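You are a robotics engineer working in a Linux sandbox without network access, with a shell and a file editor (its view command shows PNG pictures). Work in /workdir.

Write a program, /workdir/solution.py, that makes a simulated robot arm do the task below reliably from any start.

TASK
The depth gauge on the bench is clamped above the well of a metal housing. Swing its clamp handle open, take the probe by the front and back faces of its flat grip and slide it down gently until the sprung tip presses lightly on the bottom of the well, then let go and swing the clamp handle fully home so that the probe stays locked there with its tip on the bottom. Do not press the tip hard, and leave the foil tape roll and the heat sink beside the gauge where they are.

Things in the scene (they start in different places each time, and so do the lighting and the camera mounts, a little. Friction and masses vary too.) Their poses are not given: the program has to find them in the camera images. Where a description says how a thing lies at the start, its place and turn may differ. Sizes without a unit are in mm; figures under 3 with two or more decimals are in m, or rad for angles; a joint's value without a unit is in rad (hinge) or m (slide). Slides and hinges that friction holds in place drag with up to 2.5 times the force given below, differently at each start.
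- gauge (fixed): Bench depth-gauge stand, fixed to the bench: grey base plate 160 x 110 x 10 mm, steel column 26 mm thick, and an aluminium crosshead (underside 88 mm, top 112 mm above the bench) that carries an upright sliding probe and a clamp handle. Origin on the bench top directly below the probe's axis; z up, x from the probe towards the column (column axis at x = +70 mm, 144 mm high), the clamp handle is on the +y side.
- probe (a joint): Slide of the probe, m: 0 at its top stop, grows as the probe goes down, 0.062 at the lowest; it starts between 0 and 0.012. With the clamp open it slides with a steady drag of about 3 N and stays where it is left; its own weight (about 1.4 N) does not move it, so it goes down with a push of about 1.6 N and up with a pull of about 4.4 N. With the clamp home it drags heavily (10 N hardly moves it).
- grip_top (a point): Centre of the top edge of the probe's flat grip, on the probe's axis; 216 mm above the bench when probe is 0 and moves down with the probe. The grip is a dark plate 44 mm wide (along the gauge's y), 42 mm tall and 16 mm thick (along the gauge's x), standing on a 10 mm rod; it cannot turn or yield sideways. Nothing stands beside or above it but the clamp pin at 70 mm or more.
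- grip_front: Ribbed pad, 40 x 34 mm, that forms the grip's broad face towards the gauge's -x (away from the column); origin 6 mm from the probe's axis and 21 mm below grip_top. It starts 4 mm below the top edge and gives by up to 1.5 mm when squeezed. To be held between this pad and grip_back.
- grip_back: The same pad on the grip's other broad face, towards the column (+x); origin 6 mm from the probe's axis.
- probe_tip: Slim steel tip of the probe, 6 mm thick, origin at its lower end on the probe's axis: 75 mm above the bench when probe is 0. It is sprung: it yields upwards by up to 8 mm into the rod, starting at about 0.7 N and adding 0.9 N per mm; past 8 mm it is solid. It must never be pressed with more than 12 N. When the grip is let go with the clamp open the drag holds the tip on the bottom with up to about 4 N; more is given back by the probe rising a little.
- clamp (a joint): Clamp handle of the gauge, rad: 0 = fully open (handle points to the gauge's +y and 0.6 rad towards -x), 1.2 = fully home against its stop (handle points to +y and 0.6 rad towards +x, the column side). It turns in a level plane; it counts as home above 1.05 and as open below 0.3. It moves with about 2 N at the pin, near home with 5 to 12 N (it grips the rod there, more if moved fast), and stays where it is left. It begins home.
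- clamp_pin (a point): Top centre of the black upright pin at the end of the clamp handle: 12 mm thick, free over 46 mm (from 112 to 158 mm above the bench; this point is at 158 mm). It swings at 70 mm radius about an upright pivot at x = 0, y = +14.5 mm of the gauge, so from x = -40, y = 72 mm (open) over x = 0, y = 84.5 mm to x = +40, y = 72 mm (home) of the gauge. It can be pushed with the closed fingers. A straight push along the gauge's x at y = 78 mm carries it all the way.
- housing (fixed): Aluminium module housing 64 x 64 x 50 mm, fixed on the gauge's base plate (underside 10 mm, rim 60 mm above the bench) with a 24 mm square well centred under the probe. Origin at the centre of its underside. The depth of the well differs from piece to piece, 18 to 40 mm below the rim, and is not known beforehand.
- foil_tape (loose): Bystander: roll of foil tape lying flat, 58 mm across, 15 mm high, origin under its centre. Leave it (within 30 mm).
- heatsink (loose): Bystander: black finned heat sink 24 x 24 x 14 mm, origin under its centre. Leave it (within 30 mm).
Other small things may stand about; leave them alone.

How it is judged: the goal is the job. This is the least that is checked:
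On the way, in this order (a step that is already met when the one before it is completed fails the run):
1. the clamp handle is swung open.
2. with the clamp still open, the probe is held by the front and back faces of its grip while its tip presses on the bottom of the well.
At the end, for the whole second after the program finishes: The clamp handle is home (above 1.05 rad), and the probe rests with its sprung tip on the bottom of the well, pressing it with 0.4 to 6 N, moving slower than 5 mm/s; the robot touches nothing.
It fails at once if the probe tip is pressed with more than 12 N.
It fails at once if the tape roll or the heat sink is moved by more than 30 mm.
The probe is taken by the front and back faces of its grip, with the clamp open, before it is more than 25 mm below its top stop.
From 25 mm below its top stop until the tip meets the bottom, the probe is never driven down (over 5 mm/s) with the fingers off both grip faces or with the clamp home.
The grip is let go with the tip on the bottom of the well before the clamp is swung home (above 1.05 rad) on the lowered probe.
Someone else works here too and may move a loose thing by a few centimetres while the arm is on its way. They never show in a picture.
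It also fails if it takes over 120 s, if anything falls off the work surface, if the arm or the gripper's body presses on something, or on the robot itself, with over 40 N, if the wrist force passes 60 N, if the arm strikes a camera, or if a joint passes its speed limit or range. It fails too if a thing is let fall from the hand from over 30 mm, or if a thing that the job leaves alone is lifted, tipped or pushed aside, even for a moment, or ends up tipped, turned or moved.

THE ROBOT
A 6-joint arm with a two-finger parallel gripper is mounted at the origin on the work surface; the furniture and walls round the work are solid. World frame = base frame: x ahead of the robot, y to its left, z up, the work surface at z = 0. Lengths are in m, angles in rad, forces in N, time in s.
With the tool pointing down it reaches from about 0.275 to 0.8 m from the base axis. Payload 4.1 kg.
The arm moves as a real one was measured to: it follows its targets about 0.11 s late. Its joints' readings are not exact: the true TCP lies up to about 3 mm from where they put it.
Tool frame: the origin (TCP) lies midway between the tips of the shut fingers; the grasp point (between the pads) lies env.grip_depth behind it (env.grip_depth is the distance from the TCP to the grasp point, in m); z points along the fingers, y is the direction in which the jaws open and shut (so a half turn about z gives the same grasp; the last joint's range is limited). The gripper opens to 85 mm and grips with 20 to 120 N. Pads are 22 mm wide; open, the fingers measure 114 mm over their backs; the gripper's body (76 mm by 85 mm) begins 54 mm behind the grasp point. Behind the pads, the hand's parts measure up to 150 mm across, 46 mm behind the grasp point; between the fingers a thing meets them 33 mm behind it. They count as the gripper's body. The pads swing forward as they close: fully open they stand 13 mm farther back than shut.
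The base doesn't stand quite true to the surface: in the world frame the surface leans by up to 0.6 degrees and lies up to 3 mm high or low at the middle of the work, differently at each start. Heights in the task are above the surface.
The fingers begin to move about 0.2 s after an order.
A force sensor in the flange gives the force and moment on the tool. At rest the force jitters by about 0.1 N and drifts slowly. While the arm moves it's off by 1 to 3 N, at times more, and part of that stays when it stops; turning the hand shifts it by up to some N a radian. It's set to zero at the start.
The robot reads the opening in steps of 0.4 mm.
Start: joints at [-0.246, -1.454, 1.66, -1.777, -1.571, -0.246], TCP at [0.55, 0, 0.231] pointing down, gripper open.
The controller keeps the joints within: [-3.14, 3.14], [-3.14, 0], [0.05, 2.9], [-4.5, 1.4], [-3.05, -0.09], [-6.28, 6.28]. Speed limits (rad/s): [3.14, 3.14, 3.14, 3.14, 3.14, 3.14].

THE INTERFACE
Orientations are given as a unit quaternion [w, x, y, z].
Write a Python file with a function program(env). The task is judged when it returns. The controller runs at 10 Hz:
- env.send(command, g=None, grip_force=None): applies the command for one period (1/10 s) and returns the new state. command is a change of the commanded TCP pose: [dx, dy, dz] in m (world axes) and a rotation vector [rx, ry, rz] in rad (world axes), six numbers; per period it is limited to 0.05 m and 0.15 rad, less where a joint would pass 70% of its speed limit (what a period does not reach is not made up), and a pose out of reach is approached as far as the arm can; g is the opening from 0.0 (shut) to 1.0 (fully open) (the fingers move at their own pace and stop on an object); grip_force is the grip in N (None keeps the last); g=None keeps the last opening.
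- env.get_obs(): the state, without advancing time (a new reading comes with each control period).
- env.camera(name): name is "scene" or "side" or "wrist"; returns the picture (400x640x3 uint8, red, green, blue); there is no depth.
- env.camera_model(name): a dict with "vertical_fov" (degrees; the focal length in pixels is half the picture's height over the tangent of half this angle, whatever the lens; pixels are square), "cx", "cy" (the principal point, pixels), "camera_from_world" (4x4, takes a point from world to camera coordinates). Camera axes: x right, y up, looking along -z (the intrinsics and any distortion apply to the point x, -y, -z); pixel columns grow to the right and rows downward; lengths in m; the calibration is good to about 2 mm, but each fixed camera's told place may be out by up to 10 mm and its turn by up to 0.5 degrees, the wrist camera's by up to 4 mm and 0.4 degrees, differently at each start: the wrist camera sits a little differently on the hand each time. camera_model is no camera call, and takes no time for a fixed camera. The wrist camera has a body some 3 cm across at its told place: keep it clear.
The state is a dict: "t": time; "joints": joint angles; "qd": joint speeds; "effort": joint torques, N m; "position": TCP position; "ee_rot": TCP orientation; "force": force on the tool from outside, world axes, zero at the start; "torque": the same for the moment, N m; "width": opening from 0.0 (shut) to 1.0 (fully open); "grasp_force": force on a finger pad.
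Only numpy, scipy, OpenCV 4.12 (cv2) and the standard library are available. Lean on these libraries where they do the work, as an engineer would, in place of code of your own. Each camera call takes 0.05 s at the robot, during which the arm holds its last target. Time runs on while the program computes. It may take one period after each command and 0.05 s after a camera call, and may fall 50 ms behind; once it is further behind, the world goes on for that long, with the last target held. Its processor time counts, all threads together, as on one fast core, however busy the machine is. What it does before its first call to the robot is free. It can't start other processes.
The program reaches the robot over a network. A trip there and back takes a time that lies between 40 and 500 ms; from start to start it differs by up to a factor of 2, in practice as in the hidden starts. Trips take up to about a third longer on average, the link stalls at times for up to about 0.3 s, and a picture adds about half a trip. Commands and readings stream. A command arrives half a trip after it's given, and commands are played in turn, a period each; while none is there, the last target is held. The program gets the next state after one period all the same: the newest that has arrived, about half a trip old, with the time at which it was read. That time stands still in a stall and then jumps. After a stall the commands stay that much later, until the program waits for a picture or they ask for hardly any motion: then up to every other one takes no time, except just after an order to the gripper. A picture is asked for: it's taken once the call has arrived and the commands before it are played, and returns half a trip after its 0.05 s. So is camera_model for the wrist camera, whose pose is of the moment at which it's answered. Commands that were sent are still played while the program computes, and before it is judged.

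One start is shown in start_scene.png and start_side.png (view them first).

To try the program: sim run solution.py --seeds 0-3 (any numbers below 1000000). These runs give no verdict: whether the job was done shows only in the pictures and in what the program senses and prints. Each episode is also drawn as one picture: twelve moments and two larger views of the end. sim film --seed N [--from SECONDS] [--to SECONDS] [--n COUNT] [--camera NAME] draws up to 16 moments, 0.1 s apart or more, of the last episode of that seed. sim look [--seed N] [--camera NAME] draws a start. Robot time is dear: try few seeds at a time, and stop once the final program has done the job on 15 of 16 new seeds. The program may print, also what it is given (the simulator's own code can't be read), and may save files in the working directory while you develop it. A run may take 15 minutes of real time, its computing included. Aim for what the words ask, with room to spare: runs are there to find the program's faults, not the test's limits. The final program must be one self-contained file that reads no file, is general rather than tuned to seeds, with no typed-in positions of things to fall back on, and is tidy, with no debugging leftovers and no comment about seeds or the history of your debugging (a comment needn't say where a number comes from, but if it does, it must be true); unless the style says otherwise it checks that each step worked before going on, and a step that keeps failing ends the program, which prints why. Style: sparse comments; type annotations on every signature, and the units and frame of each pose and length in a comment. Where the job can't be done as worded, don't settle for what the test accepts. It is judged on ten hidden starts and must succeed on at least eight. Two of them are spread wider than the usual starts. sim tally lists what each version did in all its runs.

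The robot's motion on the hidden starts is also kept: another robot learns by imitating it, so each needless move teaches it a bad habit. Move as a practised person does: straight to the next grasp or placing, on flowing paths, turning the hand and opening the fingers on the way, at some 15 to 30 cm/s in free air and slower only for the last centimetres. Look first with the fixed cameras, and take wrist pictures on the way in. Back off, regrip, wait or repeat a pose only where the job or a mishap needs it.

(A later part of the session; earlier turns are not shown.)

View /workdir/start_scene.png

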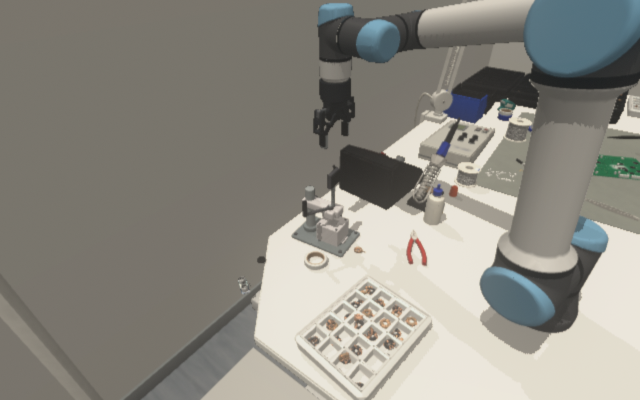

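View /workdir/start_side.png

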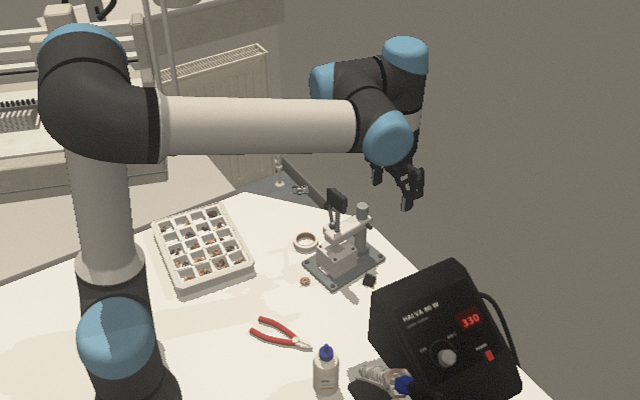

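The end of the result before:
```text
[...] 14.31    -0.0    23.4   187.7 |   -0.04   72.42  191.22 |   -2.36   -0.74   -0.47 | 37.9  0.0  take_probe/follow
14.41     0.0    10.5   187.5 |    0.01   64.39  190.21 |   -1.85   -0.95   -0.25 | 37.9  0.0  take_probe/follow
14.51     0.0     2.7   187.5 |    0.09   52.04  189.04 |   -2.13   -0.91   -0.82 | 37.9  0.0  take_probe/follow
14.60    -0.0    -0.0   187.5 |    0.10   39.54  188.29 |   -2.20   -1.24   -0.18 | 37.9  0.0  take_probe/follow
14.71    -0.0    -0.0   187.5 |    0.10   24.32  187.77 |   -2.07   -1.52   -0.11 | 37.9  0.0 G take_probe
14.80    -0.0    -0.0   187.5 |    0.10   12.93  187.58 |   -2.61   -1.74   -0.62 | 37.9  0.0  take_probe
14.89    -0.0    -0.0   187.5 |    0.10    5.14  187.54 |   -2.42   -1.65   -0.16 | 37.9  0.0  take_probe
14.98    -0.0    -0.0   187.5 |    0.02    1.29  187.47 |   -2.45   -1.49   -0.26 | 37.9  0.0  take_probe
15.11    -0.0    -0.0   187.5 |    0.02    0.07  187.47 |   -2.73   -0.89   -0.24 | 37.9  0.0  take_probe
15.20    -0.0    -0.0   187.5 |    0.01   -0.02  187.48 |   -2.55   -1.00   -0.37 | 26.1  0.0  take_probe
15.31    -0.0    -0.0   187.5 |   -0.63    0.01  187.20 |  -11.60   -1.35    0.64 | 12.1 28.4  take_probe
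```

```bash
cd /workdir; sed -n '1,60p;235,600p' solution.py; awk 'length>120' solution.py
```

```text
"""Set a bench depth gauge: open its clamp, lower the probe onto the bottom of the well, close the clamp.

Lengths are in m, angles in rad, forces in N and times in s unless marked otherwise.
World frame: the robot's base. Gauge frame: on the bench below the probe, x towards the column, z up.
Tool frame: at the TCP, z along the fingers, y along the jaws. Camera frame: x right, y down, z ahead.
"""
from itertools import product
from operator import itemgetter
from typing import Any, NamedTuple

import cv2
import numpy as np
from scipy.interpolate import BSpline, make_interp_spline
from scipy.ndimage import maximum_filter
from scipy.optimize import approx_fprime
from scipy.spatial.transform import Rotation

Array = np.ndarray
State = dict[str, Any]
Span = tuple[float, float]
MM = 1e-3

# The gauge: m and rad, gauge frame.
PIVOT = np.array([0.0, 14.5, 0.0]) * MM
PIN_SWING, PIN_RADIUS, PIN_TOP = 70 * MM, 6 * MM, 158 * MM
GRIP_TOP = 216 * MM  # with the probe at its top stop
PROBE_CLEAR, PROBE_LOWEST = 29 * MM, 62 * MM  # slide: still short of the shallowest well; end of travel
CLAMP_HOME, CLAMP_OPENED = 1.2, 0.12
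TIP_RATE = 0.9 / MM  # N/m

# The hand's places round the gauge: m, gauge frame.
LOOK_HEIGHT = 220 * MM
OVER_PIN = PIN_TOP + 14 * MM
PUSH_HEIGHT = PIN_TOP - 18 * MM
PUSH_REACH = PIN_RADIUS + 13.4 * MM  # from the TCP to the axis of a pin that touches the shut fingers' back
STAND_OFF = 10 * MM
SEAT_LEAD = 1.8 * MM  # most that the command runs ahead of the measured TCP at the handle's stop
GRASP_DEPTH = 30 * MM  # TCP below the top of the grip
FULL_GAP, WORK_GAP = 85 * MM, 38 * MM  # between the jaws

PERIOD = 0.1
FREE_SPEED, NEAR_SPEED, SWING_SPEED = 0.25, 0.16, 0.09  # m/s
TOUCH_SPEED, SLIDE_SPEED, FEEL_SPEED = 0.025, 0.035, 0.008  # m/s
ACCELERATION, TURN_RATE = 0.6, 1.4  # m/s^2, rad/s
GRIP_FORCE, TIP_FORCE, SEAT_FORCE, FORCE_LIMIT = 25.0, 3.2, 9.0, 32.0
GRASP_STIFFNESS = 10 / MM  # N/m along the jaws, with the grip held
ATTEMPTS = 3

# Layout of an estimate: gauge place (m), yaw and lean (rad), all in the world frame; probe slide (m); clamp
# angle (rad); shift (m) and turn (rad) of the wrist camera from its told pose, in the camera frame.
PLACE, YAW, LEAN, PROBE, CLAMP, SHIFT, TURN = slice(0, 3), 3, slice(4, 6), 6, 7, slice(8, 11), slice(11, 14)
FIRST_SPREAD = np.array([0.02, 0.02, 0.003, 0.1, 0.006, 0.006, 0.005, 0.05] + [0.0025] * 3 + [0.005, 0.005, 0.008])
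STAND, SLIDE, HANDLE, HAND = range(4)
DIRECTIONS = 16
LEAST_SCORE, LEAST_MATCH = 0.25, 0.5  # edge score in the fixed pictures; matched share in a wrist picture


class Failure(Exception):
    """A step of the job did not work."""

    if not len(outline.points):
        return np.zeros(len(shifts))
    points = np.float32(to_camera(view, mean, outline.points, outline.bodies) @ view.projection.T)
    moves = np.float32(shifts @ (view.projection @ view.camera_from_world[:3, :3]).T)
    u, v, depth = (np.add.outer(points[:, i], moves[:, i]) for i in range(3))
    rows, columns = view.shade.shape
    direction = np.rint(np.arctan2(*outline.normals.T[::-1]) / (2 * np.pi) * DIRECTIONS) % DIRECTIONS
    row = np.clip(v / depth, 0, rows - 1) + np.float32(direction[:, None] * rows)
    return cv2.remap(maps.reshape(-1, columns), u / depth, row, cv2.INTER_NEAREST).mean(axis=0)


def level_grid(half_x: float, half_y: float, step: float) -> Array:
    """Level shifts (m, world frame), shaped (nx, ny, 3)."""
    xs, ys = (np.arange(-round(half / step), round(half / step) + 1) * step for half in (half_x, half_y))
    return np.stack(np.meshgrid(xs, ys, [0.0], indexing="ij"), axis=-1)[:, :, 0]


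def search(views: list[View], maps: list[Array], mean: Array, parts: list[Part], grid: Array, turns: Array,
           spacing: float, disagreement: int) -> tuple[Array, float]:
    """Best of the shifts (m, world frame) and turns (rad) of the gauge, and its score.

    The views may disagree by some grid steps, as their told poses are not exact.
    """
    best, best_score, shifts = mean, -np.inf, grid.reshape(-1, 3)
    for turn in turns:
        trial = mean.copy()
        trial[YAW] += turn
        total = np.zeros(grid.shape[:2])
        for view, view_maps in zip(views, maps):
            outline = trace_outline(view, trial, parts, spacing)
            scores = match(view, view_maps, trial, outline, shifts).reshape(total.shape)
            total += (0.8 * maximum_filter(scores, 2 * disagreement + 1) + 0.2 * scores) / len(views)
        if total.max() > best_score:
            trial[PLACE] += shifts[total.argmax()]
            best, best_score = trial, float(total.max())
    return best, best_score


def find_gauge(views: list[View], centre: Array) -> tuple[Array, float]:
    """Rough estimate from the fixed cameras, and its score, searching the bench round centre (m, world frame)."""
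    mean = np.zeros(len(FIRST_SPREAD))
    mean[:2], mean[PROBE], mean[CLAMP] = centre[:2], 6 * MM, CLAMP_HOME - 0.05
    loose, tight = ([edge_maps(view, slack) for view in views] for slack in (7, 3))
    finds = []
    for quarter in np.array_split(np.radians(np.arange(-180, 180, 12)), 4):
        coarse, _ = search(views, loose, mean, GAUGE_PARTS, level_grid(0.24, 0.3, 0.01), quarter, 5, 1)
        finds.append(search(views, tight, coarse, GAUGE_PARTS, level_grid(0.03, 0.03, 0.003),
                            np.radians(np.arange(-12, 13, 3)), 3, 3))
    return max(finds, key=itemgetter(1))


def edge_offsets(view: View, spots: Array, normals: Array, reach: float) -> tuple[Array, Array]:
    """Distance (pixels) along each normal to the likeliest brightening edge, and whether there is one."""
    steps = np.arange(-reach - 1, reach + 1.01, 0.5)
    lines = np.float32(spots[:, None] + steps[:, None] * normals[:, None])
    profile = cv2.remap(view.shade, lines[..., 0], lines[..., 1], cv2.INTER_CUBIC, borderMode=cv2.BORDER_REPLICATE)
    slope = np.diff(profile, axis=1)
    before, middle, after = slope[:, :-2], slope[:, 1:-1], slope[:, 2:]
    places = steps[1:-2] + 0.25
    merit = np.where((middle >= before) & (middle > after) & (middle > 0.015), np.minimum(middle, 0.08), 0)
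    pick = np.arange(len(spots)), np.argmax(merit / (1 + (places / reach) ** 2), axis=1)
    bend = np.minimum(before[pick] - 2 * middle[pick] + after[pick], -1e-6)
    return places[pick[1]] + np.clip(0.25 * (before[pick] - after[pick]) / bend, -0.25, 0.25), merit[pick] > 0


def refine(view: View, start: Array, prior: Estimate, parts: list[Part],
           reaches: tuple[int, ...]) -> tuple[Estimate, Array]:
    """Fit the outline to the edges within each reach (pixels) in turn; also gives each body's matched share."""
    mean, prior_weight = start.copy(), np.linalg.inv(prior.covariance)
    for reach in reaches:
        points, bodies, normals = trace_outline(view, mean, parts, 3)

        def across(trial: Array) -> Array:
            return np.sum(to_pixels(view, trial, points, bodies) * normals, axis=1)

        offsets, found = edge_offsets(view, to_pixels(view, mean, points, bodies), normals, reach)
        jacobian, misfit = approx_fprime(mean, across, 1e-6), offsets
        for _ in range(4):
            weights = found / (1 + (misfit / (reach / 4)) ** 2) / (reach / 2) ** 2
            weight = prior_weight + jacobian.T * weights @ jacobian
            change = np.linalg.solve(weight, jacobian.T * weights @ offsets + prior_weight @ (prior.mean - mean))
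            misfit = offsets - jacobian @ change
        mean += change
    matched = np.bincount(bodies, found & (np.abs(misfit) < 1), 4) / np.maximum(np.bincount(bodies, minlength=4), 10)
    return Estimate(mean, np.linalg.inv(weight)), matched


def scan(view: View, maps: Array, mean: Array, joint: int, values: Array, parts: list[Part]) -> float:
    """The value (m or rad) of one of the gauge's joints at which its parts best meet the edges."""
    trial, scores = mean.copy(), []
    for value in values:
        trial[joint] = value
        scores.append(match(view, maps, trial, trace_outline(view, trial, parts, 4), np.zeros((1, 3))))
    return float(values[np.argmax(scores)])


def only_hiding(parts: list[Part], body: int) -> list[Part]:
    """The parts, with one body's edges left out of the fit."""
    return [part._replace(dark=False) if part.body == body else part for part in parts]


def survey(view: View, rough: Array) -> tuple[Estimate, float]:
    """Fit gauge and shut fingers to the first wrist picture; the fingers show how the camera sits on the hand."""
    maps, mean, prior = edge_maps(view, 5), rough.copy(), Estimate(rough, np.diag(FIRST_SPREAD ** 2))
    shifts = level_grid(0.008, 0.008, 0.0005).reshape(-1, 3)
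    scores = match(view, maps, mean, trace_outline(view, mean, SHUT_HAND_PARTS, 2), shifts)
    mean[SHIFT] += view.camera_from_world[:3, :3] @ shifts[scores.argmax()]
    parts = GAUGE_PARTS + SHUT_HAND_PARTS
    steady = only_hiding(parts, SLIDE)
    mean, _ = search([view], [maps], mean, only_hiding(GAUGE_PARTS, SLIDE), level_grid(0.04, 0.04, 0.002),
                     np.radians(np.arange(-10, 11, 2.5)), 4, 0)
    mean = refine(view, mean, prior, steady, (7, 5, 3))[0].mean
    mean[PROBE] = scan(view, maps, mean, PROBE, np.arange(-4, 18) * MM, GRIP_PARTS)
    estimate, matched = refine(view, mean, prior, parts, (4, 3, 2, 2))
    return estimate, float(matched.min())


def resurvey(view: View, last: Estimate) -> tuple[Estimate, float]:
    """Update the estimate from a later wrist picture, in which the clamp may stand anywhere."""
    mean, maps = last.mean.copy(), edge_maps(view, 5)
    mean[CLAMP] = scan(view, maps, mean, CLAMP, np.arange(0, CLAMP_HOME + 0.01, 0.03), LEVER_PARTS)
    mean[PROBE] = scan(view, maps, mean, PROBE, mean[PROBE] + np.arange(-8, 9) * MM, GRIP_PARTS)
    drift = np.zeros(len(mean))
    drift[PLACE], drift[PROBE], drift[CLAMP] = 0.3 * MM, 10 * MM, 1.0
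    prior = Estimate(mean, last.covariance + np.diag(drift ** 2))
    estimate, matched = refine(view, mean, prior, only_hiding(GAUGE_PARTS + SHUT_HAND_PARTS, HAND), (7, 5, 3, 2, 2))
    return estimate, float(matched[:HAND].min())


def push_place(clamp: float | Array, side: int) -> Array:
    """TCP (m, gauge frame) with the shut fingers on the pin's +x (side 1) or -x (side -1) flank; clamp in rad."""
    turn = np.asarray(clamp) - CLAMP_HOME / 2
    return PIVOT + np.stack([PIN_SWING * np.sin(turn) + side * PUSH_REACH, PIN_SWING * np.cos(turn),
                             np.full_like(turn, PUSH_HEIGHT)], axis=-1)


def at_height(place: Array, height: float) -> Array:
    """The place (m, gauge frame) moved up or down to a height (m)."""
    return np.r_[place[:2], height]


def curve(*controls: Array) -> Array:
    """Dense points on a smooth curve from the first control point to the last (m, gauge frame)."""
    degree = min(2, len(controls) - 1)
    knots = np.r_[[0] * degree, np.linspace(0, 1, len(controls) - degree + 1), [1] * degree]
    return BSpline(knots, np.array(controls), degree)(np.linspace(0, 1, 80))


def schedule(path: Array, limits: float | Array, end_speed: float = 0.0) -> Array:
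    """One point per period along a dense path (m, gauge frame), within its speed limits (m/s)."""
    steps = np.linalg.norm(np.diff(path, axis=0), axis=1) + 1e-9
    run = np.r_[0, np.cumsum(steps)]
    bends = np.linalg.norm(np.diff(np.diff(path, axis=0) / steps[:, None], axis=0), axis=1) / steps[1:]
    caps = np.minimum(limits, np.r_[0, np.sqrt(ACCELERATION / (bends + 1e-6)), end_speed])
    speeds = np.sqrt(np.min(caps ** 2 + 2 * ACCELERATION * np.abs(run[:, None] - run), axis=1))
    times = np.r_[0, np.cumsum(2 * steps / (speeds[1:] + speeds[:-1]))]
    ticks = np.linspace(0, times[-1], int(np.ceil(times[-1] / PERIOD)) + 1)[1:]
    return make_interp_spline(times, path, k=1)(ticks)


def ramp(count: int) -> Array:
    """count fractions rising to 1 at an even rate, eased at both ends."""
    rates = np.minimum(np.minimum(np.arange(1, count + 1), np.arange(count, 0, -1)), 3)
    return np.cumsum(rates) / rates.sum()


def feel_tip(heights: Array, forces: Array) -> tuple[float, float]:
    """Force on the tip (N) and its rise with depth (N/m), from TCP heights (m, gauge frame) and upward forces."""
    above = heights - heights[-1]
    drag = forces[(above > 4.5 * MM) & (heights < heights[0] - MM)][-10:]
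    if not len(drag):
        return 0.0, 0.0
    since = np.flatnonzero(above > 1.5 * MM)[-1]
    slope, now = np.polyfit(-above[since:], forces[since:], 1)
    return float(now - np.median(drag)), float(slope)


class Job:
    """The steps of the job. Places, heights and offsets are the TCP's, in m in the gauge frame, unless marked."""

    def __init__(self, env: Any) -> None:
        self.env = env
        self.wrist_model = env.camera_model("wrist")
        self.state: State = env.get_obs()
        self.camera_from_tool = self.wrist_model["camera_from_world"] @ tool_pose(self.state)  # 4x4, m
        self.target = np.array(self.state["position"])  # commanded TCP: m, world frame
        self.attitude = Rotation.from_quat(self.state["ee_rot"], scalar_first=True)  # commanded: world frame
        self.zero = np.zeros(3)  # force reading of the free hand: N, world frame
        self.estimate = Estimate(np.zeros(len(FIRST_SPREAD)), np.diag(FIRST_SPREAD ** 2))
        self.gauge = np.eye(4)  # gauge frame to world frame, m

    def believe(self, estimate: Estimate) -> None:
        self.estimate, self.gauge = estimate, gauge_pose(estimate.mean)

    def commanded(self) -> Array:
        """Commanded TCP: m, gauge frame."""
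        return apply(np.linalg.inv(self.gauge), self.target)

    def measured(self) -> Array:
        """Measured TCP: m, gauge frame."""
        return apply(np.linalg.inv(self.gauge), self.state["position"])

    def force(self) -> Array:
        """Force on the tool: N, gauge frame."""
        return (self.state["force"] - self.zero) @ self.gauge[:3, :3]

    def gap(self) -> float:
        """Measured gap between the jaws: m."""
        return self.state["width"] * FULL_GAP

    def holding(self) -> bool:
        return 9 * MM < self.gap() < 18 * MM and self.state["grasp_force"] > 0.7 * GRIP_FORCE

    def turn_left(self) -> Array:
        """Turn (rad, world frame) to the working attitude: jaws along the gauge's x, camera on its -y side."""
        working = Rotation.from_matrix(self.gauge[:3, :3] @ [[0, -1, 0], [-1, 0, 0], [0, 0, -1]])
        return (working * self.attitude.inv()).as_rotvec()

    def step(self, place: Array, gap: float | None = None, turn: Array = np.zeros(3)) -> None:
        """One period: TCP to place (m, gauge frame), jaws to gap (m), hand turned by turn (rad, world frame)."""
        target = apply(self.gauge, place)
        opening = None if gap is None else gap / FULL_GAP
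        self.state = self.env.send(np.r_[target - self.target, turn], opening, GRIP_FORCE)
        self.target, self.attitude = target, Rotation.from_rotvec(turn) * self.attitude

    def follow(self, places: Array, gap: float | None = None, gap_at: int = 0, turn_over: int = 0) -> None:
        """Stream TCP places (m, gauge frame), ordering the jaw gap (m) at one and turning over the first few."""
        turns = np.zeros((len(places), 3))
        if turn_over:
            turns[:turn_over] = np.diff(ramp(turn_over), prepend=0)[:, None] * self.turn_left()
        for i, (place, turn) in enumerate(zip(places, turns)):
            self.step(place, gap if i == gap_at else None, turn)
            if np.linalg.norm(self.force()) > FORCE_LIMIT:
                for earlier in places[:i][::-1][:6]:
                    self.step(earlier)
                raise Failure("the hand met something hard on its way")

    def fixed_view(self, name: str) -> View:
        model = self.env.camera_model(name)
        return make_view(self.env.camera(name), model, model["camera_from_world"], self.state)

    def wrist_view(self) -> View:
        for _ in range(3):  # the arm follows late and must be still for the picture
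            self.step(self.commanded())
        picture = self.env.camera("wrist")
        self.state = self.env.get_obs()
        pose = self.camera_from_tool @ np.linalg.inv(tool_pose(self.state))  # world to camera frame, m
        return make_view(picture, self.wrist_model, pose, self.state)

    def look_again(self) -> None:
        for _ in range(ATTEMPTS):
            estimate, matched = resurvey(self.wrist_view(), self.estimate)
            if matched > LEAST_MATCH:
                self.believe(estimate)
                return
        raise Failure("the wrist pictures no longer match the gauge")

    def find(self) -> None:
        for _ in range(ATTEMPTS):
            rough, score = find_gauge([self.fixed_view("scene"), self.fixed_view("side")], self.target)
            if score > LEAST_SCORE:
                self.believe(Estimate(rough, self.estimate.covariance))
                return
        raise Failure("the fixed cameras do not show the gauge")

    def approach(self) -> None:
        """Arch over the grip to above the pin, turning and shutting the hand, and measure the gauge from there."""
        start = self.commanded()
        end = at_height(push_place(CLAMP_HOME, 1), LOOK_HEIGHT)
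        path = curve(start, at_height((start + end) / 2, GRIP_TOP + 0.05), end)
        duration = max(np.linalg.norm(self.turn_left()) / TURN_RATE, np.linalg.norm(end - start) / FREE_SPEED, 0.6)
        count = int(duration / PERIOD) + 3
        self.follow(make_interp_spline(np.linspace(0, 1, len(path)), path, k=1)(ramp(count)), 0.0, 0, count)
        for _ in range(ATTEMPTS):
            estimate, matched = survey(self.wrist_view(), self.estimate.mean)
            if matched > LEAST_MATCH:
                self.zero = np.array(self.state["force"])
                self.believe(estimate)
                return
        raise Failure("the wrist camera does not show the gauge where the fixed cameras saw it")

    def plan_swing(self, via: list[Array], clamp: float, side: int) -> Array:
        """TCP places past via (both m, gauge frame), down beside the pin and round with it to clamp (rad)."""
        angles = np.linspace(self.estimate.mean[CLAMP], clamp, 80)
        arc = push_place(angles, side)
        beside = arc[0] + [side * STAND_OFF, 0, 0]
        way = curve(self.commanded(), *via, at_height(beside, OVER_PIN + 8 * MM), beside, arc[0])[:-1]
        to_pin = np.linalg.norm(way - arc[0], axis=1)
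        swing = np.interp(angles, [0.9, 1.1], [SWING_SPEED, TOUCH_SPEED])
        limits = np.r_[np.where(to_pin < 2 * MM, TOUCH_SPEED, FREE_SPEED), TOUCH_SPEED, swing[1:]]
        return schedule(np.vstack([way, arc]), limits)

    def open_clamp(self) -> None:
        via = []
        for _ in range(ATTEMPTS):
            self.follow(self.plan_swing(via, CLAMP_OPENED, 1), turn_over=4)
            self.look_again()
            if self.estimate.mean[CLAMP] < 2 * CLAMP_OPENED:
                return
            via = [at_height(self.commanded(), OVER_PIN + 8 * MM)]
        raise Failure("the clamp handle does not open")

    def take_probe(self) -> None:
        """Rise off the pin and bring the opening jaws onto the grip from its edge."""
        for _ in range(ATTEMPTS):
            start = self.commanded()
            grasp = np.array([0, 0, GRIP_TOP - self.estimate.mean[PROBE] - GRASP_DEPTH])
            clear = grasp + [0, start[1], 4 * MM]
            places = schedule(curve(start, clear, grasp + [0, 0.04, 0], grasp), NEAR_SPEED)
            self.follow(places, WORK_GAP, int(np.argmax(places[:, 2] > PIN_TOP)), 4)
            self.step(grasp, 0.0)
            for _ in range(15):
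                self.step(grasp)
                if self.holding():
                    return
            self.let_go()
            self.follow(schedule(curve(grasp, clear), NEAR_SPEED))
            self.look_again()
        raise Failure("the fingers do not get hold of the grip")

    def let_go(self) -> None:
        self.step(self.commanded(), WORK_GAP)
        for _ in range(20):
            self.step(self.commanded())
            if self.gap() > WORK_GAP / 2:
                return
        raise Failure("the fingers do not open")

    def lower_probe(self) -> float:
        """Slide the probe down, easing off any sideways load, until its tip presses lightly; gives that force (N)."""
        top = GRIP_TOP - GRASP_DEPTH  # TCP height with the probe at its top stop: m, gauge frame
        start = self.commanded()
        place = np.array([start[0] + self.force()[0] / GRASP_STIFFNESS, start[1], top - PROBE_CLEAR])
        quick = list(schedule(curve(start, place), SLIDE_SPEED, FEEL_SPEED))
        heights, forces, felt = [], [], 0
        for _ in range(200):
            self.step(quick.pop(0) if quick else place)
            if not self.holding():
                raise Failure("the grip slipped out of the fingers")
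            heights.append(self.measured()[2])
            forces.append(self.force()[2])
            press, slope = feel_tip(np.array(heights), np.array(forces))
            if press > 2.5 * TIP_FORCE or forces[-1] > FORCE_LIMIT / 2 or top - heights[-1] > PROBE_LOWEST:
                break
            on_spring = top - heights[-1] > PROBE_CLEAR and press > 0.8 * TIP_FORCE and slope > TIP_RATE / 2
            felt = felt + 1 if on_spring else 0
            if felt == 2:
                self.estimate.mean[PROBE] = top - place[2]
                return press
            # Never lead the last reading by more than the spring has left to give, however late that reading is.
            lead = max((TIP_FORCE - max(press, 0.0)) / TIP_RATE, 0.6 * MM)
            if not quick:
                goal = min(heights[-1], top - PROBE_CLEAR) - lead
                place[2] = np.clip(goal, place[2] - FEEL_SPEED * PERIOD, place[2])
        self.follow(schedule(curve(self.commanded(), self.commanded() + [0, 0, 5 * MM]), TOUCH_SPEED))
        raise Failure("the probe did not come down onto a bottom that its sprung tip could feel")

    def seat_handle(self) -> None:
        """Lean on the pin until the handle's stop pushes back."""
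        place = self.commanded()
        farthest = place[0] + 4 * MM
        for i in range(15):
            goal = min(self.measured()[0] + SEAT_LEAD, farthest)
            place[0] = np.clip(goal, place[0], place[0] + FEEL_SPEED * PERIOD)
            self.step(place)
            if i > 0 and -self.force()[0] > SEAT_FORCE:
```

```bash
cd /workdir; python3 - <<'E'
s=open('solution.py').read()
def rep(a,b):
    global s
    assert s.count(a)==1,(a,s.count(a)); s=s.replace(a,b)
rep('''        self.state = self.env.get_obs()
        pose =''','''        self.state = self.env.get_obs()
        for _ in range(6):  # a stalled link can leave the reading older than the picture
            if np.linalg.norm(self.measured() - self.commanded()) < 1.5 * MM:
                break
            self.step(self.commanded())
        pose =''')
rep("    parts = GAUGE_PARTS + SHUT_HAND_PARTS\n    steady = only_hiding(parts, SLIDE)\n","    parts = GAUGE_PARTS + SHUT_HAND_PARTS\n")
rep("prior, steady, (7","prior, only_hiding(parts, SLIDE), (7")
rep("@ tool_pose(self.state)  # 4x4, m","@ tool_pose(self.state)  # tool to camera, m")
s=s.replace("turn_left","remaining_turn")
rep('''        duration = max(np.linalg.norm(self.remaining_turn()) / TURN_RATE, np.linalg.norm(end - start) / FREE_SPEED, 0.6)
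''','''        turn_time = np.linalg.norm(self.remaining_turn()) / TURN_RATE
        duration = max(turn_time, np.linalg.norm(end - start) / FREE_SPEED, 0.6)
''')
open('solution.py','w').write(s)
E
awk 'length>120' solution.py; sim run solution.py --seeds 100-103
```

```text
seed 100: ran (16.37 s, 0.49 s of it while the program computed)
  peaks (forces smoothed over 0.04 s; joint_speed as a share of its limit): {'wrist_N': 13.0, 'joint_speed': 0.5}
  printed:
    Done: tip set with about 3.0 N, probe 34.7 mm down, clamp at 1.20 rad.
seed 101: ran (16.24 s, 0.42 s of it while the program computed)
  peaks (forces smoothed over 0.04 s; joint_speed as a share of its limit): {'wrist_N': 18.31, 'joint_speed': 0.5}
  printed:
    Done: tip set with about 3.3 N, probe 39.8 mm down, clamp at 1.20 rad.
seed 102: ran (20.88 s, 0.44 s of it while the program computed)
  peaks (forces smoothed over 0.04 s; joint_speed as a share of its limit): {'wrist_N': 14.52, 'joint_speed': 0.51}
  printed:
    Done: tip set with about 2.7 N, probe 55.2 mm down, clamp at 1.20 rad.
seed 103: ran (18.89 s, 0.46 s of it while the program computed)
  peaks (forces smoothed over 0.04 s; joint_speed as a share of its limit): {'wrist_N': 17.94, 'joint_speed': 0.53}
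  printed:
    Done: tip set with about 3.0 N, probe 46.3 mm down, clamp at 1.20 rad.
seed 100 drawn, picture: /workdir/pics/film_30_100.png
seed 101 drawn, picture: /workdir/pics/film_30_101.png
seed 102 drawn, picture: /workdir/pics/film_30_102.png
seed 103 drawn, picture: /workdir/pics/film_30_103.png
4 run
```

View /workdir/pics/film_30_102.png

```bash
cd /workdir; sim film --seed 102 --from 3 --to 9 --n 16 --camera side; sim run solution.py --seeds 104-109
```

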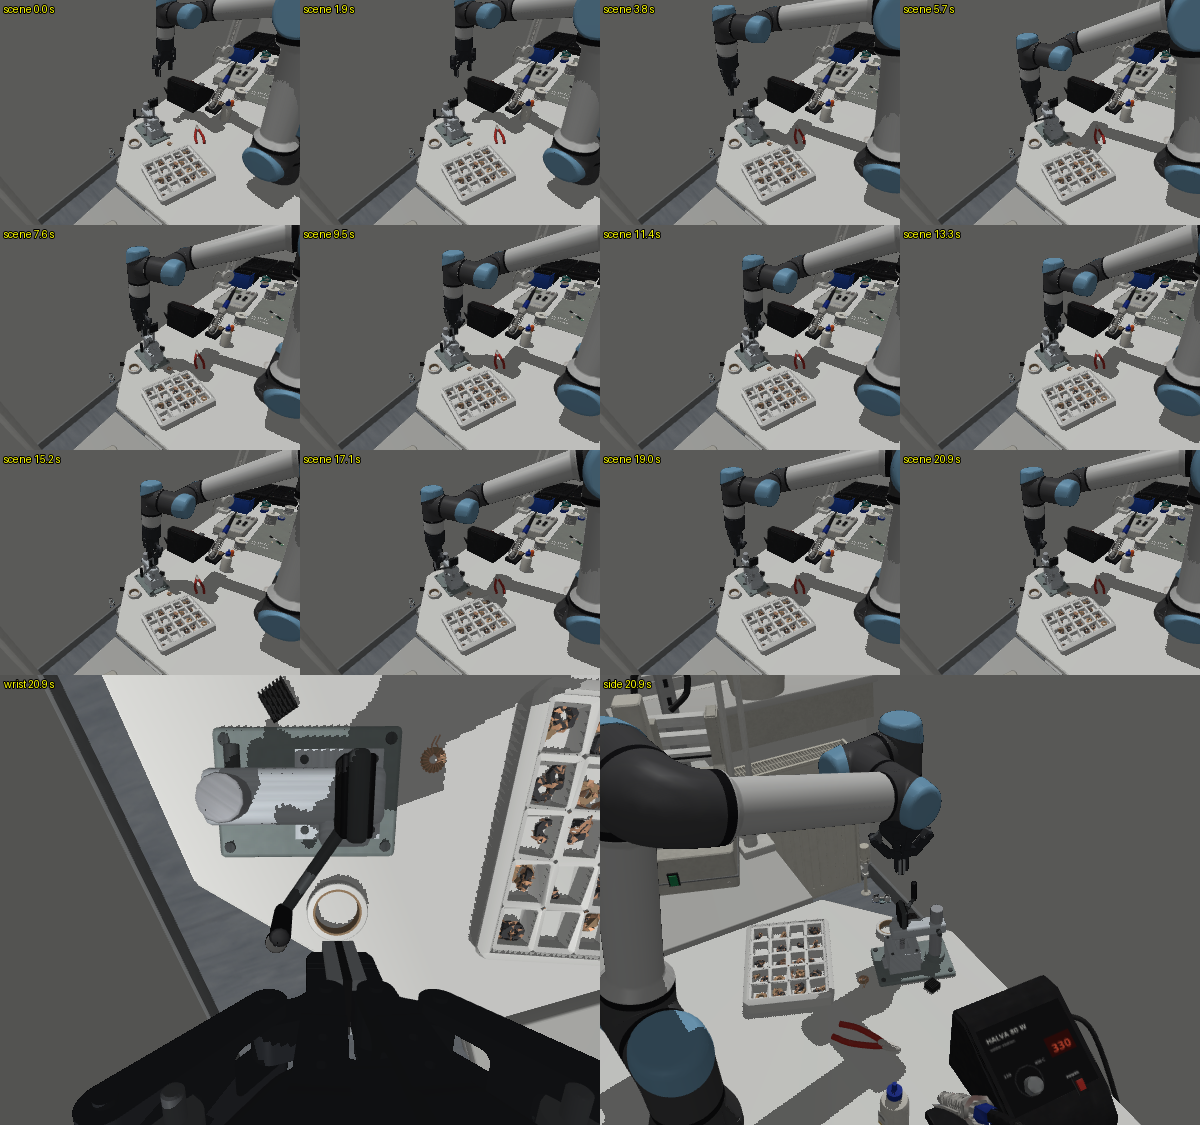

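```text
picture: /workdir/pics/part_0_102.png
seed 104: ran (20.97 s, 0.52 s of it while the program computed)
  peaks (forces smoothed over 0.04 s; joint_speed as a share of its limit): {'wrist_N': 14.66, 'joint_speed': 0.49}
  printed:
    Done: tip set with about 3.3 N, probe 55.5 mm down, clamp at 1.20 rad.
seed 105: ran (18.4 s, 0.27 s of it while the program computed)
  peaks (forces smoothed over 0.04 s; joint_speed as a share of its limit): {'wrist_N': 17.46, 'joint_speed': 0.55}
  printed:
    Done: tip set with about 3.5 N, probe 44.8 mm down, clamp at 1.20 rad.
seed 106: ran (17.77 s, 0.48 s of it while the program computed)
  peaks (forces smoothed over 0.04 s; joint_speed as a share of its limit): {'wrist_N': 18.11, 'joint_speed': 0.48}
  printed:
    Done: tip set with about 3.0 N, probe 43.1 mm down, clamp at 1.20 rad.
seed 107: ran (18.57 s, 0.57 s of it while the program computed)
  peaks (forces smoothed over 0.04 s; joint_speed as a share of its limit): {'wrist_N': 17.93, 'joint_speed': 0.5}
  printed:
    Done: tip set with about 3.2 N, probe 52.4 mm down, clamp at 1.20 rad.
seed 108: ran (17.49 s, 0.72 s of it while the program computed)
  peaks (forces smoothed over 0.04 s; joint_speed as a share of its limit): {'wrist_N': 15.46, 'joint_speed': 0.48}
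  printed:
    Done: tip set with about 3.2 N, probe 44.8 mm down, clamp at 1.20 rad.
seed 109: ran (17.23 s, 0.43 s of it while the program computed)
  peaks (forces smoothed over 0.04 s; joint_speed as a share of its limit): {'wrist_N': 17.0, 'joint_speed': 0.51}
  printed:
    Done: tip set with about 3.1 N, probe 34.8 mm down, clamp at 1.20 rad.
seed 104 drawn, picture: /workdir/pics/film_36_104.png
seed 105 drawn, picture: /workdir/pics/film_36_105.png
seed 106 drawn, picture: /workdir/pics/film_36_106.png
seed 107 drawn, picture: /workdir/pics/film_36_107.png
seed 108 drawn, picture: /workdir/pics/film_36_108.png
seed 109 drawn, picture: /workdir/pics/film_36_109.png
6 run
```

View /workdir/pics/part_0_102.png

```bash
cd /workdir; sim run solution.py --seeds 110-115 | grep -v drawn; sim tally; python3 -c "
import cv2,glob,numpy as np
I=[cv2.resize(cv2.imread(glob.glob(f'pics/film_*_{s}.png')[0])[675:,:600],(480,360)) for s in range(100,116)]
cv2.imwrite('m.png',np.vstack([np.hstack(I[4*i:4*i+4]) for i in range(4)]))"
```

View /workdir/m.png

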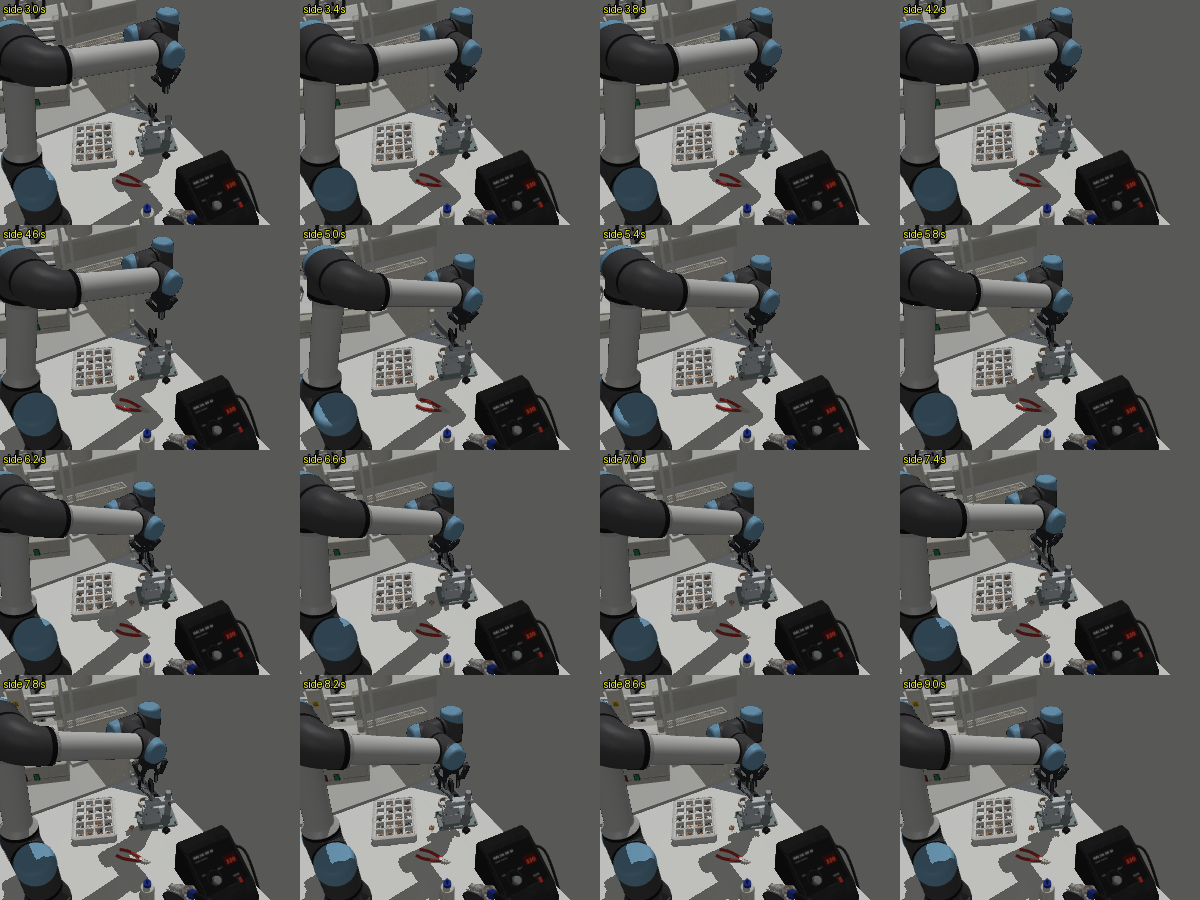

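```text
seed 110: ran (17.61 s, 0.64 s of it while the program computed)
  peaks (forces smoothed over 0.04 s; joint_speed as a share of its limit): {'wrist_N': 18.33, 'joint_speed': 0.55}
  printed:
    Done: tip set with about 3.1 N, probe 46.0 mm down, clamp at 1.20 rad.
seed 111: ran (17.75 s, 0.42 s of it while the program computed)
  peaks (forces smoothed over 0.04 s; joint_speed as a share of its limit): {'wrist_N': 15.44, 'joint_speed': 0.53}
  printed:
    Done: tip set with about 3.3 N, probe 48.9 mm down, clamp at 1.20 rad.
seed 112: ran (20.62 s, 0.49 s of it while the program computed)
  peaks (forces smoothed over 0.04 s; joint_speed as a share of its limit): {'wrist_N': 13.81, 'joint_speed': 0.48}
  printed:
    Done: tip set with about 3.0 N, probe 56.7 mm down, clamp at 1.20 rad.
seed 113: ran (18.73 s, 0.38 s of it while the program computed)
  peaks (forces smoothed over 0.04 s; joint_speed as a share of its limit): {'wrist_N': 20.12, 'joint_speed': 0.47}
  printed:
    Done: tip set with about 2.9 N, probe 46.8 mm down, clamp at 1.20 rad.
seed 114: ran (18.63 s, 0.44 s of it while the program computed)
  peaks (forces smoothed over 0.04 s; joint_speed as a share of its limit): {'wrist_N': 18.51, 'joint_speed': 0.54}
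  printed:
    Done: tip set with about 3.1 N, probe 53.4 mm down, clamp at 1.20 rad.
seed 115: ran (20.12 s, 0.39 s of it while the program computed)
  peaks (forces smoothed over 0.04 s; joint_speed as a share of its limit): {'wrist_N': 18.04, 'joint_speed': 0.5}
  printed:
    Done: tip set with about 3.2 N, probe 54.0 mm down, clamp at 1.20 rad.
6 run
version 1, dev/cap.py: 1 runs, on seeds 0; peak wrist force 0 N, highest fall 0 mm, largest shift of a thing to be left alone 0 mm
version 2, dev/exp1.py: 1 runs, on seeds 0; peak wrist force 61 N, highest fall 0 mm, largest shift of a thing to be left alone 0 mm
version 3, dev/cap.py: 12 runs, on seeds 1-12; peak wrist force 0 N, highest fall 0 mm, largest shift of a thing to be left alone 0 mm
version 4, dev/try.py: 1 runs, on seeds 0; peak wrist force 35 N, highest fall 0 mm, largest shift of a thing to be left alone 0 mm
version 5, dev/try.py: 1 runs, on seeds 1; peak wrist force 19 N, highest fall 0 mm, largest shift of a thing to be left alone 0 mm
version 6, dev/try.py: 5 runs, on seeds 2-6; peak wrist force 19 N, highest fall 0 mm, largest shift of a thing to be left alone 0 mm
version 7, dev/try.py: 4 runs, on seeds 5-8; peak wrist force 19 N, highest fall 0 mm, largest shift of a thing to be left alone 0 mm
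version 8, dev/try.py: 1 runs, on seeds 9; peak wrist force 17 N, highest fall 0 mm, largest shift of a thing to be left alone 0 mm
version 9, solution.py as it stands: 16 runs, on seeds 100-115; peak wrist force 20 N, highest fall 0 mm, largest shift of a thing to be left alone 0 mm
```

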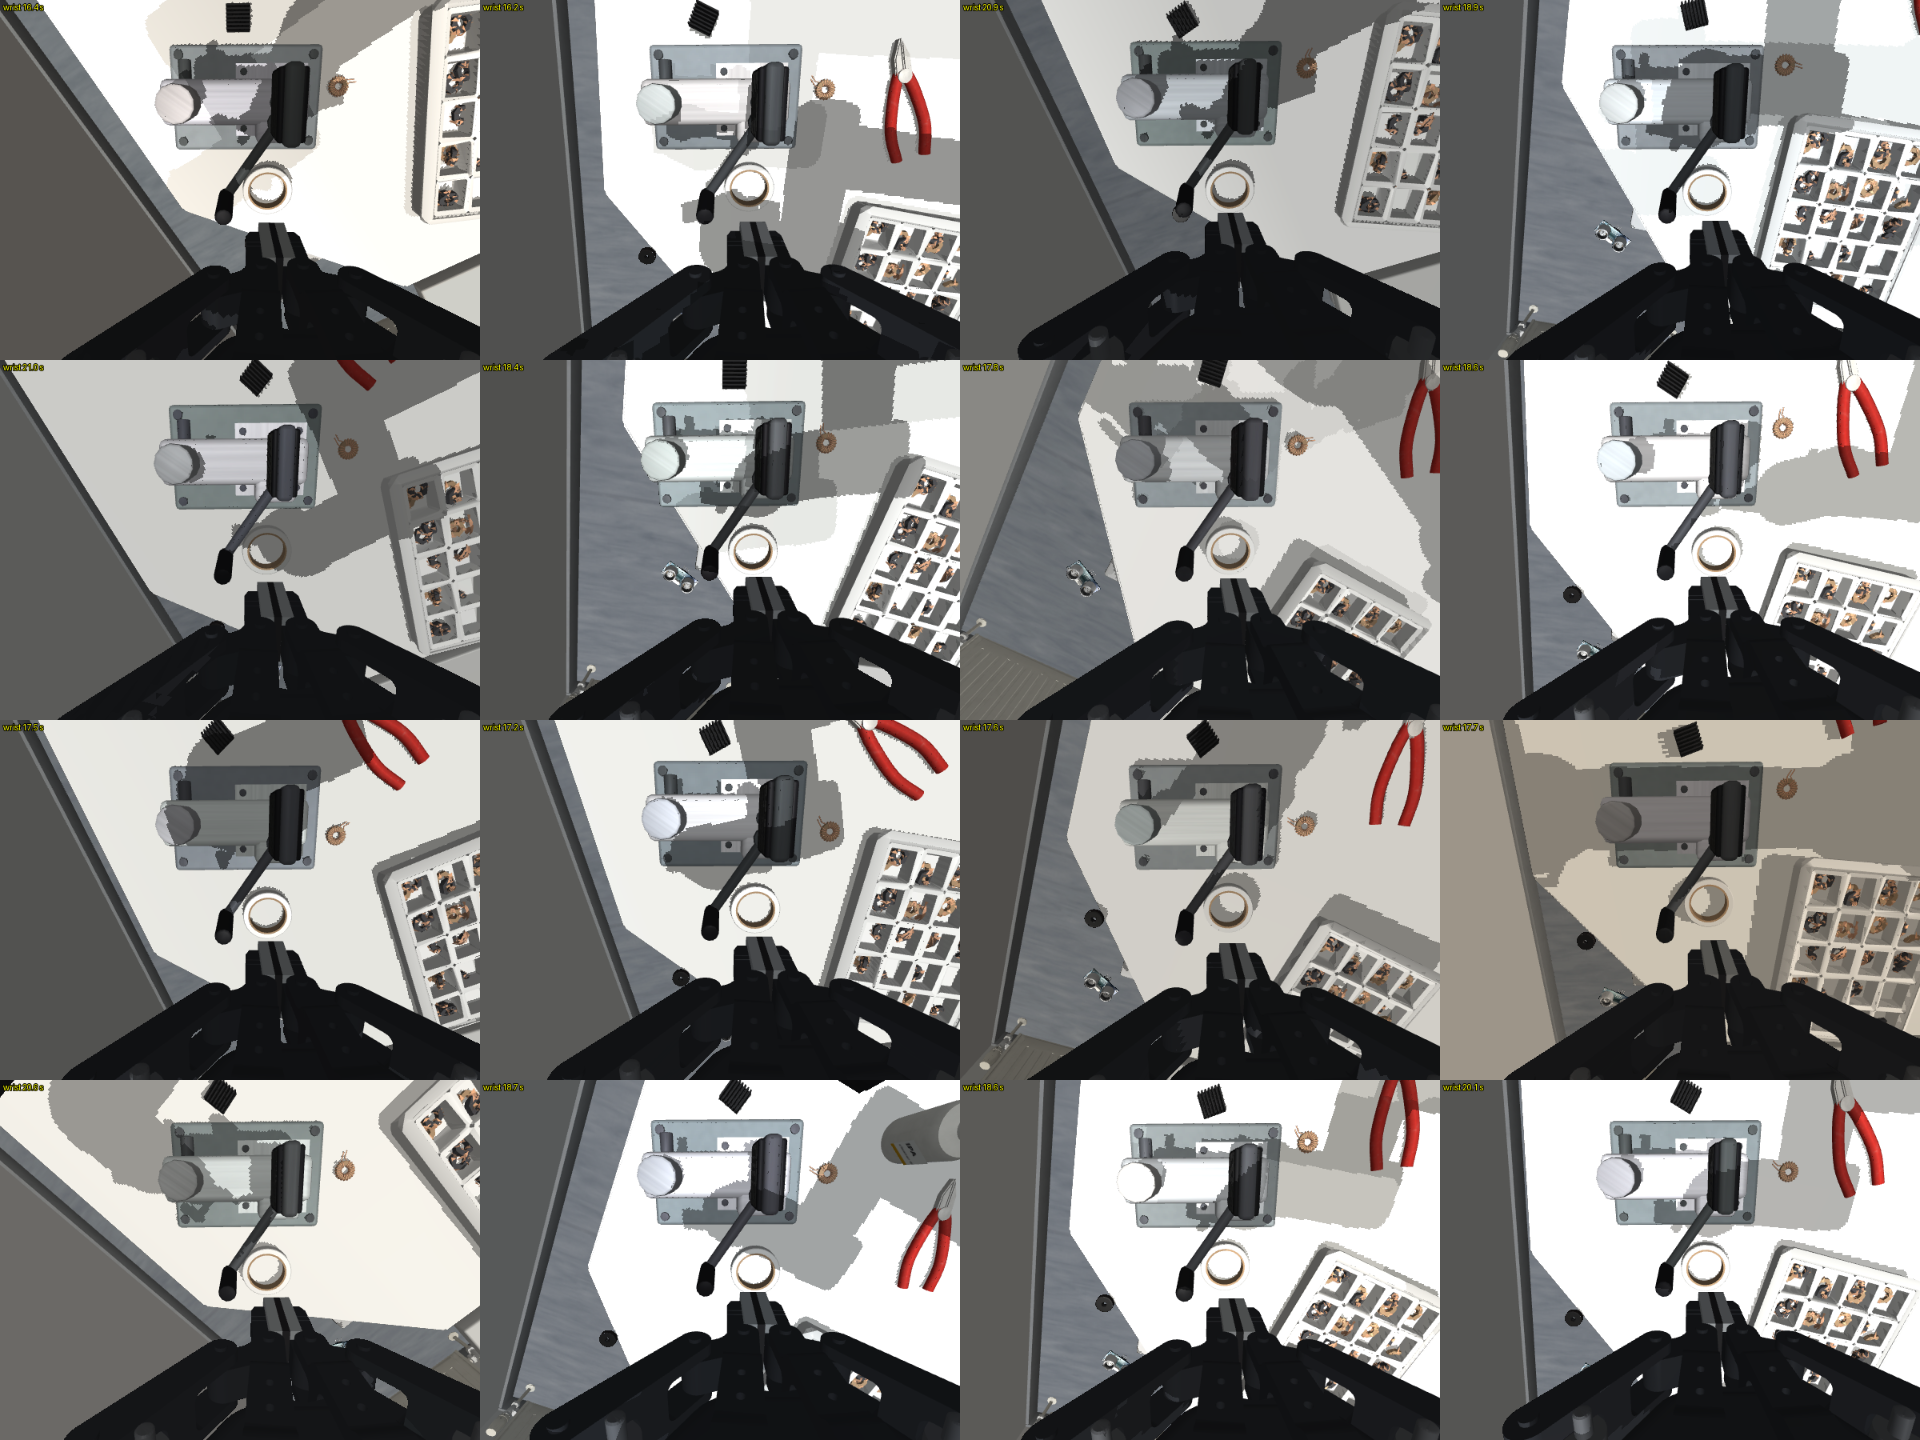

